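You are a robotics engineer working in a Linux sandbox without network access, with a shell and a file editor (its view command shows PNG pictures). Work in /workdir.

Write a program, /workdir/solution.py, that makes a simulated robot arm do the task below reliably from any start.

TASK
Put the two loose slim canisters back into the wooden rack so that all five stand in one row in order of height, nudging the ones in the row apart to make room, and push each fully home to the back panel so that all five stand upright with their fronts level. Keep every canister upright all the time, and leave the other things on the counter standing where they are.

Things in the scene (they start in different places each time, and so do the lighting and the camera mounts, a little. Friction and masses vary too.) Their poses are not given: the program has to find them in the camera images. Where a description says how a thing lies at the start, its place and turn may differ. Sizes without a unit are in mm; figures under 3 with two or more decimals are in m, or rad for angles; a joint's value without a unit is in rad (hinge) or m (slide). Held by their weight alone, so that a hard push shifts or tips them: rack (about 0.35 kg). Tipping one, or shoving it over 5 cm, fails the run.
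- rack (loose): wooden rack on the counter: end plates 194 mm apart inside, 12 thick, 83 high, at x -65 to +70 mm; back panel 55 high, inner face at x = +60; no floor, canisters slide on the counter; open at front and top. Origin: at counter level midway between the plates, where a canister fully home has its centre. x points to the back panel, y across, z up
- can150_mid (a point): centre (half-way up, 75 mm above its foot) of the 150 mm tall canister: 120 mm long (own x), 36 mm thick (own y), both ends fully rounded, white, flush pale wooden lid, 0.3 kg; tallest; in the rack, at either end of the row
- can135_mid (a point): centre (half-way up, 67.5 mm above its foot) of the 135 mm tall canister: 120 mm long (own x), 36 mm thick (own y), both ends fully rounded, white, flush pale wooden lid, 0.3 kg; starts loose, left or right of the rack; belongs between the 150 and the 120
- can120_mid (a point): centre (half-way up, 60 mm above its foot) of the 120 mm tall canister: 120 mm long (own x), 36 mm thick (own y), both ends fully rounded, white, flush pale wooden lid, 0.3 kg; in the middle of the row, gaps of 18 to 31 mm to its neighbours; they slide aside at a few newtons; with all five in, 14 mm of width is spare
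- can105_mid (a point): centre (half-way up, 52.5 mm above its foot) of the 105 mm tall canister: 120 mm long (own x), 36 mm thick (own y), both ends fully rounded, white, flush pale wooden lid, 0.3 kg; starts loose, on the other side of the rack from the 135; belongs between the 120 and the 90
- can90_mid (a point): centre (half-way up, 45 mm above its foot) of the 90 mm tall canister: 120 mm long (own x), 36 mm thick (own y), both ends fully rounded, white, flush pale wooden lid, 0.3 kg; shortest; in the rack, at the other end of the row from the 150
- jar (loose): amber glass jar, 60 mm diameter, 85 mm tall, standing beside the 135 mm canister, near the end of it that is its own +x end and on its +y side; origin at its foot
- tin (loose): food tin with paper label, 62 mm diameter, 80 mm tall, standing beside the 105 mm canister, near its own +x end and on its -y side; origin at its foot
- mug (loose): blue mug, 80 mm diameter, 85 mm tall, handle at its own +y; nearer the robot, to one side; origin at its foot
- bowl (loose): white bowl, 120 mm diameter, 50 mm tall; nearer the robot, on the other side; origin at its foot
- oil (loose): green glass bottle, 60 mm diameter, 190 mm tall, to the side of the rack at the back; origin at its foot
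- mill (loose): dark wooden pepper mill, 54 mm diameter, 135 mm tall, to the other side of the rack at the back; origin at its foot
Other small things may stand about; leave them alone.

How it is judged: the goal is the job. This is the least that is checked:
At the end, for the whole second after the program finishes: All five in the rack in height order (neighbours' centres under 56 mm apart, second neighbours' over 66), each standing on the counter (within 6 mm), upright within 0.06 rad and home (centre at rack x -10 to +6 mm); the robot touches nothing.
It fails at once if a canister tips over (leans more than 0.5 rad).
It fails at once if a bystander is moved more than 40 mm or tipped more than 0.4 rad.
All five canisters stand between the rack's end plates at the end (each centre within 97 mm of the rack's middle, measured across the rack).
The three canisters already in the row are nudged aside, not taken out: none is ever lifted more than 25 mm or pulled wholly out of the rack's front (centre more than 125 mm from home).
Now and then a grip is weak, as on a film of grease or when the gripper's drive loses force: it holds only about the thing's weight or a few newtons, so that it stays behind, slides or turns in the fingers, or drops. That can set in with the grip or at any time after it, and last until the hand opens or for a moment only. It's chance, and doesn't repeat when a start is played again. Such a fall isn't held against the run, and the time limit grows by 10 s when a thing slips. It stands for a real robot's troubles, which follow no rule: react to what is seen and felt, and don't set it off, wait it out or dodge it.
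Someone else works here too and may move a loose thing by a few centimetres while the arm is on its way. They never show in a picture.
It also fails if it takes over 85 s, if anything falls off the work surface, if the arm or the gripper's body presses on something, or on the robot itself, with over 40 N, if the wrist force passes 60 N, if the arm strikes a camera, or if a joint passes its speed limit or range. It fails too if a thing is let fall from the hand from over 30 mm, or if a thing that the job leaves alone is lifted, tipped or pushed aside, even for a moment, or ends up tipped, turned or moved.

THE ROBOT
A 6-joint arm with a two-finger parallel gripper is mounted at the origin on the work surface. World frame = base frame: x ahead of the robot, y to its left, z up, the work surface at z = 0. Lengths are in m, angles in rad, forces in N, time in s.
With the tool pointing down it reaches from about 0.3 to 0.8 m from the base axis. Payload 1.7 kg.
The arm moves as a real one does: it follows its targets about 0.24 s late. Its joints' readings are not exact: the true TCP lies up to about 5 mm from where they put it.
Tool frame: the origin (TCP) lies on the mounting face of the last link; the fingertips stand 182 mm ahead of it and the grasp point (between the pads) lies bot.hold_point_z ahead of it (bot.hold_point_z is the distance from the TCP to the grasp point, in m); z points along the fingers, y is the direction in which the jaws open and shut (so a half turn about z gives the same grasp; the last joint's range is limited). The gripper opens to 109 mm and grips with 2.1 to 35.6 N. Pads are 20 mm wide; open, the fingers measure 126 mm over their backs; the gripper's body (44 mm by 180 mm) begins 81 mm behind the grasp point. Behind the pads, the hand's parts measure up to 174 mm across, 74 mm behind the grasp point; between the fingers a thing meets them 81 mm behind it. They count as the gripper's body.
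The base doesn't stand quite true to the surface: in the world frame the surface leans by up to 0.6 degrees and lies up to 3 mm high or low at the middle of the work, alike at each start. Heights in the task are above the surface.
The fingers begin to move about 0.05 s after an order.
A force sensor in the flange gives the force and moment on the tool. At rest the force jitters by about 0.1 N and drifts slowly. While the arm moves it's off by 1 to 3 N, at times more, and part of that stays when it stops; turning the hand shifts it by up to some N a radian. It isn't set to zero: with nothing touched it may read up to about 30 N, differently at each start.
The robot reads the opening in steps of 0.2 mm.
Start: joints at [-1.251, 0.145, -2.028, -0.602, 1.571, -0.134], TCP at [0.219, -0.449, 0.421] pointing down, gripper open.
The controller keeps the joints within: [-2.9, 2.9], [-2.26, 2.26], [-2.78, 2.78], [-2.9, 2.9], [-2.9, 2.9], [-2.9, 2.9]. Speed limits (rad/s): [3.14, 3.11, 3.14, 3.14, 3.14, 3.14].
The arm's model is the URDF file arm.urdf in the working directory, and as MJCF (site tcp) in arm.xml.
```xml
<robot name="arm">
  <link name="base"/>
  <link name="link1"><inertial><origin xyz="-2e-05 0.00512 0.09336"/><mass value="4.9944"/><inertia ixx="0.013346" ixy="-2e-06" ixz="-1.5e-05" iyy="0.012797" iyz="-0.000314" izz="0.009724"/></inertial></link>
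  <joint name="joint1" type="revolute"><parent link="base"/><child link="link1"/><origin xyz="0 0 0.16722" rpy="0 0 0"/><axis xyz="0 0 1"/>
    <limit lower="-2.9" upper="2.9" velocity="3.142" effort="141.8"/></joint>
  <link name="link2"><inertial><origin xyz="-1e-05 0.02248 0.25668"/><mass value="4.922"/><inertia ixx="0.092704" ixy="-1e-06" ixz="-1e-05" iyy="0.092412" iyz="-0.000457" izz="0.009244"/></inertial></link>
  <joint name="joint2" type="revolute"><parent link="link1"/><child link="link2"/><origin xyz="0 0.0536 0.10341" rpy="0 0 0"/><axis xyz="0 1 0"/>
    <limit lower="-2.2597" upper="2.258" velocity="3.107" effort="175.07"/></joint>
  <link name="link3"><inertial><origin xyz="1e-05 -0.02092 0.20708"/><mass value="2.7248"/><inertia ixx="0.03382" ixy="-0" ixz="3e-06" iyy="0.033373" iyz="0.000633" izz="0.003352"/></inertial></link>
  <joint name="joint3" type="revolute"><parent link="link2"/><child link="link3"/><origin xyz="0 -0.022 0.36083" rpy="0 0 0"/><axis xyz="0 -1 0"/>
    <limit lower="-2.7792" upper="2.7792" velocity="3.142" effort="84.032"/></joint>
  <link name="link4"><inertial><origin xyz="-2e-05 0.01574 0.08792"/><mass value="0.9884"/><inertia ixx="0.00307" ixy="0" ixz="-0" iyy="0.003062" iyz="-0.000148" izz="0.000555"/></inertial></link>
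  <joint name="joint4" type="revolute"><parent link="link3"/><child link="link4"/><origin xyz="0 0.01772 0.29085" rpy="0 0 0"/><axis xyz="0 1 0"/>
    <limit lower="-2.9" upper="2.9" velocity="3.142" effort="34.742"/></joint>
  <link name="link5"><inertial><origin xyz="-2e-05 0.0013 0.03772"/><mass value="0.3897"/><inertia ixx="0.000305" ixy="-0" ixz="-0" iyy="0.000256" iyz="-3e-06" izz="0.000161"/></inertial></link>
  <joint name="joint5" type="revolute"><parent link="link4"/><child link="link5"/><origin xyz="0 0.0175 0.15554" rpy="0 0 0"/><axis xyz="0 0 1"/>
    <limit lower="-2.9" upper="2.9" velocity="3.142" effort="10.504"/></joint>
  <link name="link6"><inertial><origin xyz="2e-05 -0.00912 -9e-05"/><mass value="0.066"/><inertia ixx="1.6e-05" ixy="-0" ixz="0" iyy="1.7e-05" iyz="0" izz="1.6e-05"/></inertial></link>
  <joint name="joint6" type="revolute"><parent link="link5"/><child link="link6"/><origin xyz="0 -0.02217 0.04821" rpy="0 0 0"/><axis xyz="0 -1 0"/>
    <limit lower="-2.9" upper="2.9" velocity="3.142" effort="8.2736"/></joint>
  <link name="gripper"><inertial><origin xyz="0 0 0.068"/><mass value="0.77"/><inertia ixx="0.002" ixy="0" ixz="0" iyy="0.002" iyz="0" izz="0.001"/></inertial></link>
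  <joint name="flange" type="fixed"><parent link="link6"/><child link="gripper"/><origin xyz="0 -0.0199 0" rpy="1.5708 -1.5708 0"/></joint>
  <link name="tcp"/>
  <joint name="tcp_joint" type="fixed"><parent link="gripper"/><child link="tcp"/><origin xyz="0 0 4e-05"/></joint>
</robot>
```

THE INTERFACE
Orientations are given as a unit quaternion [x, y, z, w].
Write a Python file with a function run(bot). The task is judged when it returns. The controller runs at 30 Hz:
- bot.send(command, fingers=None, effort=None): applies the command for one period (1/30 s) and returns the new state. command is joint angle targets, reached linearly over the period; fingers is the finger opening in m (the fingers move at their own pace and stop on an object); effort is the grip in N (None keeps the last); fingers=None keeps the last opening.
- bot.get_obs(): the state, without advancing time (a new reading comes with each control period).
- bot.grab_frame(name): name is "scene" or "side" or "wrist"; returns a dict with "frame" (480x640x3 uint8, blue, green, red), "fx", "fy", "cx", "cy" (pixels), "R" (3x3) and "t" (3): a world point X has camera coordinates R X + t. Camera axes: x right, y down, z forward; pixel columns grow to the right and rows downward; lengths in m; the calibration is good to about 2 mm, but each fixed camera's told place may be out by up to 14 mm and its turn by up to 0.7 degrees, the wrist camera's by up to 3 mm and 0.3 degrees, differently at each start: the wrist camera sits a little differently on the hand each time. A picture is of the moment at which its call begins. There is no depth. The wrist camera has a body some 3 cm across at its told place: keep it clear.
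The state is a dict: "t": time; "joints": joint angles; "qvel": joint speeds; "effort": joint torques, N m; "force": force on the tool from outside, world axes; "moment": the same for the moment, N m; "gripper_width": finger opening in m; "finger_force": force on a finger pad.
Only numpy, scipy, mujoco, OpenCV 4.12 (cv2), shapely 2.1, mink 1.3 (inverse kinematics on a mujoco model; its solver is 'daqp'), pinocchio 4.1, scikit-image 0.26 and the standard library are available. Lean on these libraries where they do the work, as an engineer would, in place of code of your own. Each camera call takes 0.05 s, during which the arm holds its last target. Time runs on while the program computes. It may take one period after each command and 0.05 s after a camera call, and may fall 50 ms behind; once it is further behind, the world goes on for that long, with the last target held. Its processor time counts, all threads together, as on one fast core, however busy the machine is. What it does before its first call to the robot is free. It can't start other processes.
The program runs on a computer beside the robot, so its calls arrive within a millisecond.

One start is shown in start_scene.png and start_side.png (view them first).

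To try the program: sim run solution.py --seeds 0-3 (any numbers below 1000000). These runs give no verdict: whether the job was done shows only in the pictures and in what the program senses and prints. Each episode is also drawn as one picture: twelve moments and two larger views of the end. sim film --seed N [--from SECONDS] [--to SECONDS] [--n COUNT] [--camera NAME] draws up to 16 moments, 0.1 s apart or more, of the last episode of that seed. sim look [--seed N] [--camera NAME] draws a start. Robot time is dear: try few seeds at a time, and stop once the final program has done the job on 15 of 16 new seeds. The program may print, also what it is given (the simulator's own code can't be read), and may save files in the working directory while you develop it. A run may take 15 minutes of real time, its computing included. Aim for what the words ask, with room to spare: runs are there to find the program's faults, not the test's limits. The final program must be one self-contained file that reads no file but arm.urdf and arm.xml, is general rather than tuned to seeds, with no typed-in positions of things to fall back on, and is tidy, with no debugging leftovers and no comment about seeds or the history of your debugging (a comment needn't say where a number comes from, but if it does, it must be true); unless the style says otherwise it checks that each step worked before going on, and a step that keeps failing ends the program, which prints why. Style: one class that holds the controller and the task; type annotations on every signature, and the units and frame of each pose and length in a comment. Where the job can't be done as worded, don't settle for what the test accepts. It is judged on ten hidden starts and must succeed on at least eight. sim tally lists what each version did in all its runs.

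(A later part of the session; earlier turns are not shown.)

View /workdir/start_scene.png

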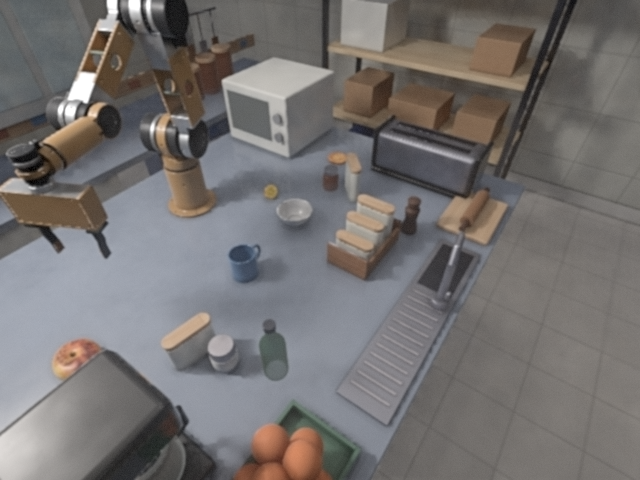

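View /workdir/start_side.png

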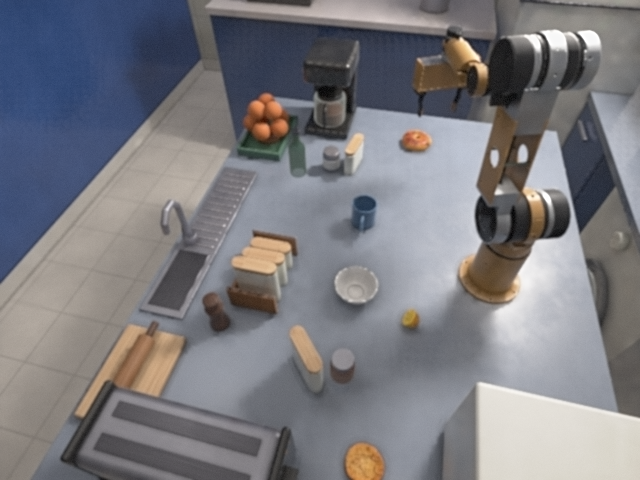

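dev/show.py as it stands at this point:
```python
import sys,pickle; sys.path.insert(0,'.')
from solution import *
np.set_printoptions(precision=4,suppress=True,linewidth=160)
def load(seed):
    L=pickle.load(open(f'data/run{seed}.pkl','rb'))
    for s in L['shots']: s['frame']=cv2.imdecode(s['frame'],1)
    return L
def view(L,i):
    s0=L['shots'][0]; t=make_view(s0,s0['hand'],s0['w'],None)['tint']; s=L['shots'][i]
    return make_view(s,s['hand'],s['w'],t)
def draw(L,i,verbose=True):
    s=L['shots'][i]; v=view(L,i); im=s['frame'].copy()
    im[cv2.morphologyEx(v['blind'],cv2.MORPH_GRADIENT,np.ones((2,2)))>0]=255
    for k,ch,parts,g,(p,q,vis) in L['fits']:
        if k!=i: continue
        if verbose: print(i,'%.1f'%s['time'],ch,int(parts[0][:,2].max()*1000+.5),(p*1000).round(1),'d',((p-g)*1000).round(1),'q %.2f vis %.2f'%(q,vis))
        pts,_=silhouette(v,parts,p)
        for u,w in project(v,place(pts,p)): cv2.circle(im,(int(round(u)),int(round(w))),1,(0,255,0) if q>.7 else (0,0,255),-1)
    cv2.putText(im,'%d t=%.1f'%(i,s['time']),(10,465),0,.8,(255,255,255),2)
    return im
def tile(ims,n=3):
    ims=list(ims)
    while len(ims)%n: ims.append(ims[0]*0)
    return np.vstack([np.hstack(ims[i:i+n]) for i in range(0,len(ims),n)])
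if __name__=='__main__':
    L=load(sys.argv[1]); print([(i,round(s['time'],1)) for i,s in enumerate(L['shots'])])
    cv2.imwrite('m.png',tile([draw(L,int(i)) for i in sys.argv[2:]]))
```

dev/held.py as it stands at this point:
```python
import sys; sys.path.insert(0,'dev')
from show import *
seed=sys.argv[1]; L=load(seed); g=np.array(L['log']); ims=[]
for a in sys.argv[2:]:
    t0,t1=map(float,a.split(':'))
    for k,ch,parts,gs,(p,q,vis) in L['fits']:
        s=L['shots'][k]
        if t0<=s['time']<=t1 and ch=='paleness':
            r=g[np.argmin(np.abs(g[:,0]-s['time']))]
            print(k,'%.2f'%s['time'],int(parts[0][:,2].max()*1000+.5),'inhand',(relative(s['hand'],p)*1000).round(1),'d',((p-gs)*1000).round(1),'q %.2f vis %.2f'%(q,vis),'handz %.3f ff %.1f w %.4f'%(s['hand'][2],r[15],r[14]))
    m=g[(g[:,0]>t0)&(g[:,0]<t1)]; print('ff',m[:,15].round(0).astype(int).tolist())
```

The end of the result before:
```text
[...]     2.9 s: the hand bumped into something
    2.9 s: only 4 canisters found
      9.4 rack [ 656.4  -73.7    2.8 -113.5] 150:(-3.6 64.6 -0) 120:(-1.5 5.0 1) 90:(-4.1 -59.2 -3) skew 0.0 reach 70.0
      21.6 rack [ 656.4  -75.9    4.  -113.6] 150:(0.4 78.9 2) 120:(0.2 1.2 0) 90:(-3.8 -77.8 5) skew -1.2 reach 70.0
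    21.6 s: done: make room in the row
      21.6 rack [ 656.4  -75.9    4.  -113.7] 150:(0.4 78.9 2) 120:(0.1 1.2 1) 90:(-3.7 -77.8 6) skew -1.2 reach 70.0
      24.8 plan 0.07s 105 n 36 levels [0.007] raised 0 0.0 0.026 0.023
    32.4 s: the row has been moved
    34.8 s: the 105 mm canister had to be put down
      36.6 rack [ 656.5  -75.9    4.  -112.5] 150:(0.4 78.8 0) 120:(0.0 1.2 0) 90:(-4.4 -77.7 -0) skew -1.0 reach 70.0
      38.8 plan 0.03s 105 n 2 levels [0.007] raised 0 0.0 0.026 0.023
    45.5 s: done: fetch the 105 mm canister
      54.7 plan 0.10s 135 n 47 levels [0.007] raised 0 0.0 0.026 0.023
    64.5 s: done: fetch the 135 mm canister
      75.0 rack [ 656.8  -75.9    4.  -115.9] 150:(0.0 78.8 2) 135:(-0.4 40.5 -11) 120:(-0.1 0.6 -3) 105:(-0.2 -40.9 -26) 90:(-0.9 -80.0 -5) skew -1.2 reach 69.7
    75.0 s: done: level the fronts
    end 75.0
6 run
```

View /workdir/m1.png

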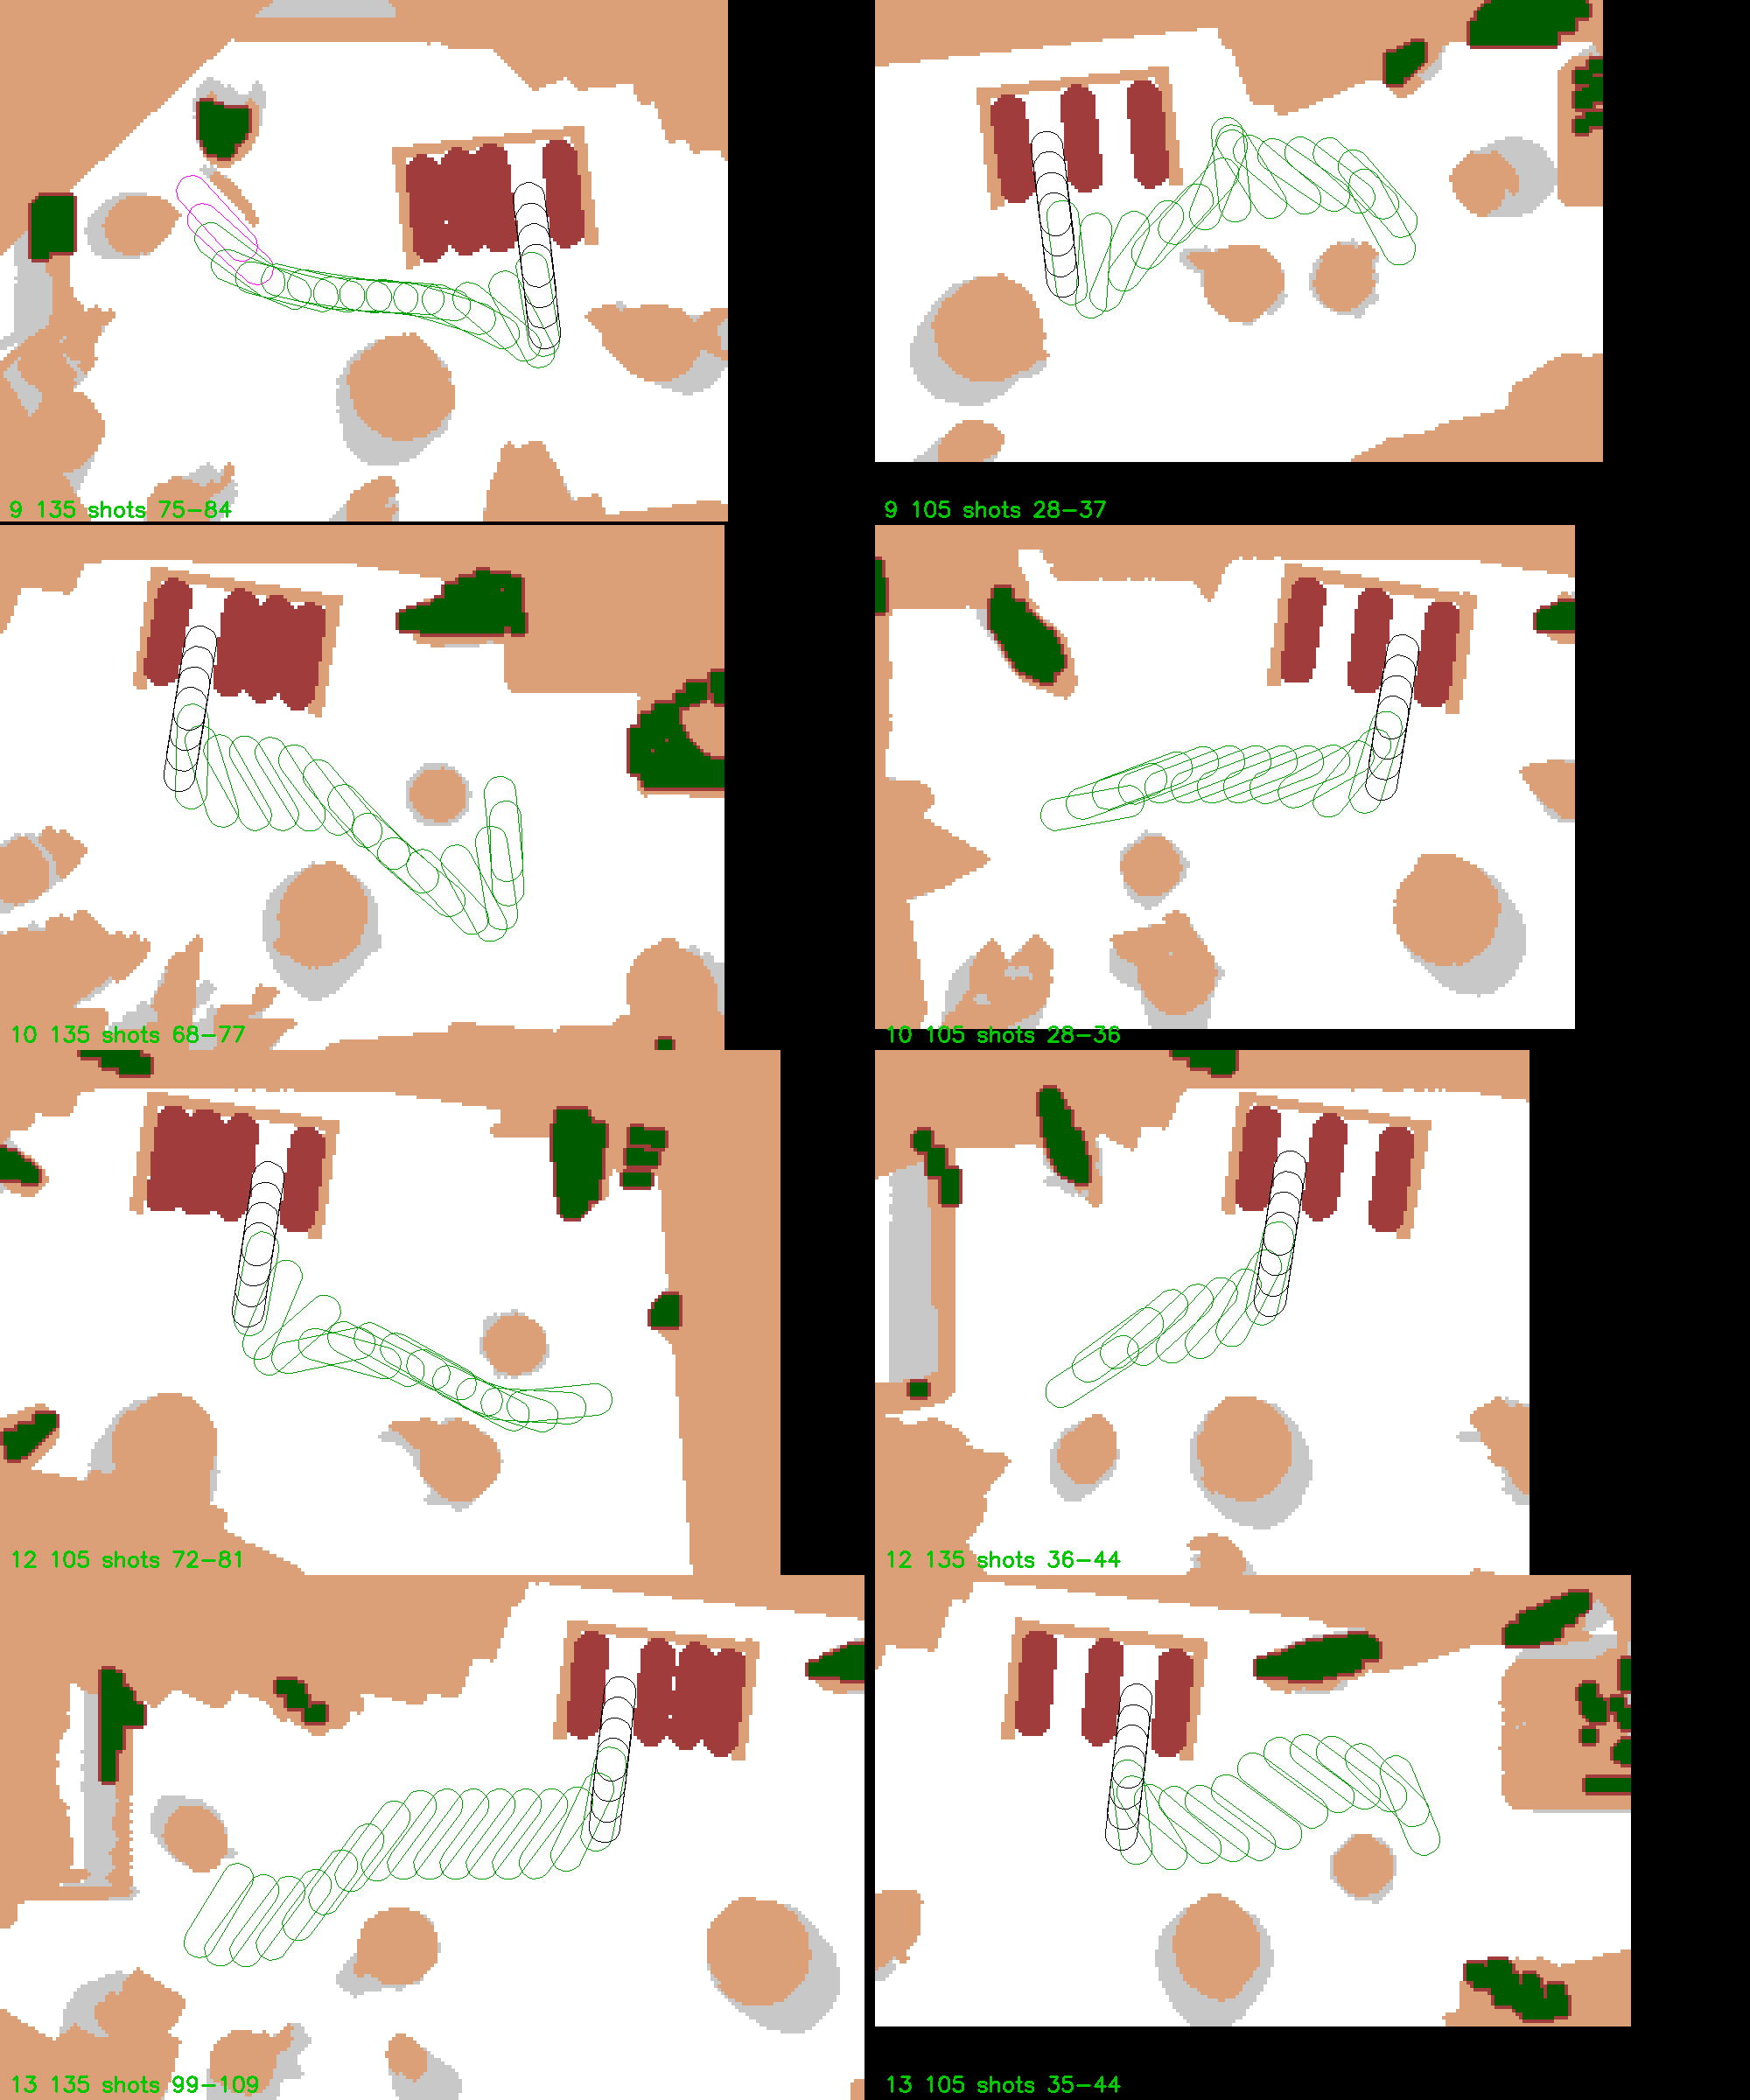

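```bash
cd /workdir; python - <<'E'
import sys; sys.path.insert(0,'dev')
from show import *
ims=[]
for seed,ts in [(6,(53.6,63.5)),(13,(32.4,)),(8,(19.6,)),(11,(5.6,))]:
    L=load(seed);T=[s['time'] for s in L['shots']]
    for t in ts: print(seed); ims.append(draw(L,int(np.argmin(np.abs(np.array(T)-t)))))
L=load(12); ims.append(draw(L,5,False))
for seed in (8,12,13,10):
    L=load(seed); print('survey',seed)
    for i in range(1,9): print(i,*[ (p*1000).round() for p in find_lids(view(L,i))])
L=load(8); ims+=[draw(L,i,False) for i in (1,2,3)]
cv2.imwrite('m.png',tile(ims))
g=np.array(load(13)['log']); 
for r in g[(g[:,0]<3.3)][::3]: print('%.2f'%r[0],r[4].round(2),r[11:14].round(1),(r[11:13]@rot2(r[4])).round(1))
E
python dev/held.py 6 28:29.3 | cut -c1-150
```

View /workdir/m.png

```text
6
116 53.6 paleness 120 [606.5 -39.3   2.3 -60.9] d [ 0.7 -0.4  0.   0. ] q 0.63 vis 0.42
116 53.6 paleness 90 [611.1  40.    2.3 -69.7] d [0.8 0.4 0.  0. ] q 1.00 vis 0.25
6
136 63.5 paleness 120 [607.5 -39.6   2.3 -61.6] d [ 1.8 -0.6  0.   0. ] q 0.64 vis 0.23
136 63.5 paleness 90 [611.8  39.8   2.3 -67.4] d [1.4 0.4 0.  0. ] q 1.00 vis 0.20
13
69 32.4 paleness 120 [ 656.2  -74.     4.  -112.8] d [-0.6  0.7  0.   0. ] q 0.58 vis 0.24
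69 32.4 paleness 90 [ 643.8 -152.9    4.  -108.1] d [-0.1 -0.1  0.   0. ] q 1.00 vis 0.16
8
36 19.6 paleness 135 [ 326.4 -291.6    3.7 -410.7] d [ 7.6 -0.8 16.4 -5. ] q 1.00 vis 1.00
36 19.6 paleness 120 [ 326.4 -291.6   18.7 2730.9] d [ 0.8 -2.5 18.7  8.2] q 1.00 vis 1.00
36 19.6 paleness 120 [ 326.4 -291.6   18.7 2731. ] d [-0.   0.   0.   0.1] q 1.00 vis 1.00
11
9 5.7 paleness 150 [ 579.3  -59.7    5.9 -217.2] d [-1.7 -7.3  0.   2.9] q 0.85 vis 0.95
9 5.7 paleness 120 [ 567.7 -119.4    5.9 -217.5] d [ -2.8  -9.6   0.  -12.5] q 0.63 vis 0.88
9 5.7 paleness 90 [ 552.9 -179.1    5.9 -212.5] d [-0.4 -3.9  0.   1.4] q 1.00 vis 0.54
9 5.7 paleness 120 [ 552.1 -178.9  -26.6 2925.1] d [ -9.3   2.3 -26.6  -7.1] q 1.00 vis 1.00
9 5.7 paleness 120 [ 552.2 -178.9  -26.5 2925. ] d [ 0.  -0.   0.1 -0.1] q 1.00 vis 1.00
9 5.7 paleness 120 [ 566.3 -117.1   -0.8 2929.3] d [ 0.8  0.2 -0.8 -2.9] q 0.93 vis 1.00
9 5.7 paleness 120 [ 566.2 -117.1   -0.9 2929.6] d [-0.   0.  -0.   0.3] q 0.93 vis 1.00
9 5.7 paleness 120 [ 577.9  -56.6   30.4 2927.5] d [  8.4 -19.3  30.4  -4.7] q 0.99 vis 1.00
9 5.7 paleness 120 [ 577.9  -56.6   30.4 2927.6] d [-0.   0.  -0.   0.1] q 0.99 vis 1.00
9 5.7 paleness 150 [ 579.3  -59.7    5.9 -215.9] d [ 1.4 -3.1  0.  -1.9] q 0.88 vis 0.92
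9 5.7 paleness 120 [ 567.7 -119.4    5.9 -216.1] d [ 1.5 -2.3  0.  -4.2] q 0.62 vis 0.81
9 5.7 paleness 90 [ 552.9 -179.1    5.9 -211.5] d [ 0.7 -0.1  0.   5.1] q 1.00 vis 0.49
survey 8
1
2
3 [ 319. -291.  122. 2736.]
4 [559.  72.  92. 115.] [564.  13. 121. 119.]
5 [ 464.  338.  101. 2579.] [564.  12. 125. 121.] [559.  71.  94. 129.] [571. -50. 157. 117.]
6 [ 462.  337.   98. 2586.] [558.  69.  91. 112.] [563.  12. 127. 113.] [570. -52. 151. 120.]
7 [ 465.  332.  106. 2570.] [558.  71.  98. 119.] [563.  14. 129. 115.] [ 563.   14.  129. 3256.]
8 [ 466.  329.  102. 2571.] [557.  72. 100. 113.]
survey 12
1 [ 432. -279.  106. 1656.]
2 [ 430. -278.  103. 1660.]
3 [ 422. -283.   85. 1657.]
4 [ 427. -283.  105. 1654.] [ 688.   32.   91. 2989.] [ 700.   94.  122. 2988.]
5 [ 686.   30.  103. 2992.] [ 426. -285.  105. 1650.] [ 699.   94.  120. 2990.]
6 [ 700.   90.  119. 2993.] [ 464.  357.  135. 2154.] [ 686.   30.   96. 2991.]
7 [ 464.  355.  134. 2148.]
8 [ 464.  353.  134. 2152.]
survey 13
1 [ 526. -425.  106.  394.]
2 [ 525. -426.  108.  394.]
3 [ 524. -428.  108.  390.] [ 646. -134.   94. 3028.] [ 656.  -69.  121. 3026.]
4 [ 525. -428.  111.  396.] [ 657.  -69.  119. 3028.] [ 646. -133.   98. 3028.] [ 661.   -9.  150. 3030.]
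5 [ 657.  -73.  119. 3025.] [ 647. -133.   98. 3027.] [ 661.  -11.  155. 3028.]
6 [ 662.  -12.  153. 3025.] [ 647. -136.   94. 3027.]
7 [ 662.  -12.  153. 3024.]
8 [ 406.  425.  131. 2602.]
survey 10
1 [ 483. -363.  135.   93.]
2 [ 482. -363.  132.   93.]
3 [ 681. -114.   90. 2981.] [ 479. -366.  133.   86.] [ 691.  -54.  120. 2980.]
4 [ 680. -115.   93. 2979.] [ 692.  -52.  114. 2979.] [ 478. -367.  134.   91.] [ 699.    1.  149. 2979.]
5 [ 690.  -57.  117. 2979.] [ 679. -116.   93. 2981.] [ 491.  263.   96. 1752.] [ 698.   -0.  158. 2978.]
6 [ 491.  258.   98. 1746.] [ 698.   -3.  149. 2982.]
7 [ 493.  255.  102. 1749.]
8 [ 494.  254.  103. 1745.]
0.03 -1.12 [-1.9 14.2  3.9] [-13.6   4.6]
0.13 -1.12 [-1.4 14.4  4. ] [-13.5   5.1]
0.23 -1.11 [-1.9 14.9  3.9] [-14.2   5. ]
0.38 -1.08 [-2.  13.1  2.6] [-12.5   4.5]
0.48 -1.02 [-2.9 14.2  3.3] [-13.7   4.9]
0.58 -0.96 [-2.2 13.1  2.8] [-12.    5.7]
0.73 -0.89 [-1.4 13.8  4.7] [-11.6   7.6]
0.83 -0.81 [ 0.7 12.   5.2] [-8.2  8.8]
0.93 -0.72 [-3.1 10.7  4.5] [-9.4  5.9]
1.08 -0.64 [-1.3 10.8  4.4] [-7.4  8. ]
1.18 -0.55 [-1.1 11.9  4.3] [-7.2  9.6]
1.28 -0.46 [-2.7 11.8  2.7] [-7.6  9.4]
1.43 -0.37 [-0.7 12.5  3.3] [-5.1 11.4]
1.53 -0.28 [-0.8 10.5  5.3] [-3.6  9.9]
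1.63 -0.19 [-0.5 11.6  3.8] [-2.7 11.3]
1.78 -0.1 [-0.3 10.3  4.7] [-1.3 10.2]
1.88 -0.01 [-1.9  9.4  4.6] [-2.   9.4]
1.98 0.08 [1.3 7.3 3.5] [1.9 7.1]
2.13 0.17 [2.2 9.9 4.2] [3.8 9.4]
2.23 0.26 [2.5 7.8 4.4] [4.4 7. ]
2.33 0.35 [1.3 8.3 3.2] [4.  7.3]
2.48 0.44 [ 2.4 10.7  4.8] [6.7 8.6]
2.58 0.38 [-0.9 14.8  5.5] [ 4.7 14. ]
2.68 0.38 [ 1.3 10.5  3.7] [5.2 9.3]
2.78 0.38 [1.8 9.4 4.6] [5.1 8. ]
2.88 0.38 [1.3 9.2 4.1] [4.6 8.1]
64 28.12 135 inhand [  26.4   -0.7 -112.3    0. ] d [ 0.2  0.1 -0.6  0. ] q 1.00 vis 0.50 handz 0.121 ff 30.0 w 0.0358
65 28.37 135 inhand [  26.7   -0.5 -116.1    0. ] d [ 0.5  0.3 -4.3  0. ] q 0.94 vis 0.47 handz 0.122 ff 30.0 w 0.0358
66 28.82 135 inhand [  26.6   -0.5 -117.4    0. ] d [ 0.4  0.3 -5.6  0. ] q 0.94 vis 0.46 handz 0.121 ff 30.0 w 0.0358
ff [30, 30, 30, 30, 30, 30, 30, 30, 30, 30, 30, 30, 30, 30, 30, 30, 30, 30, 30, 30, 30, 30, 10, 10, 10, 10, 10, 10, 10, 10, 10, 10, 10, 10]
```

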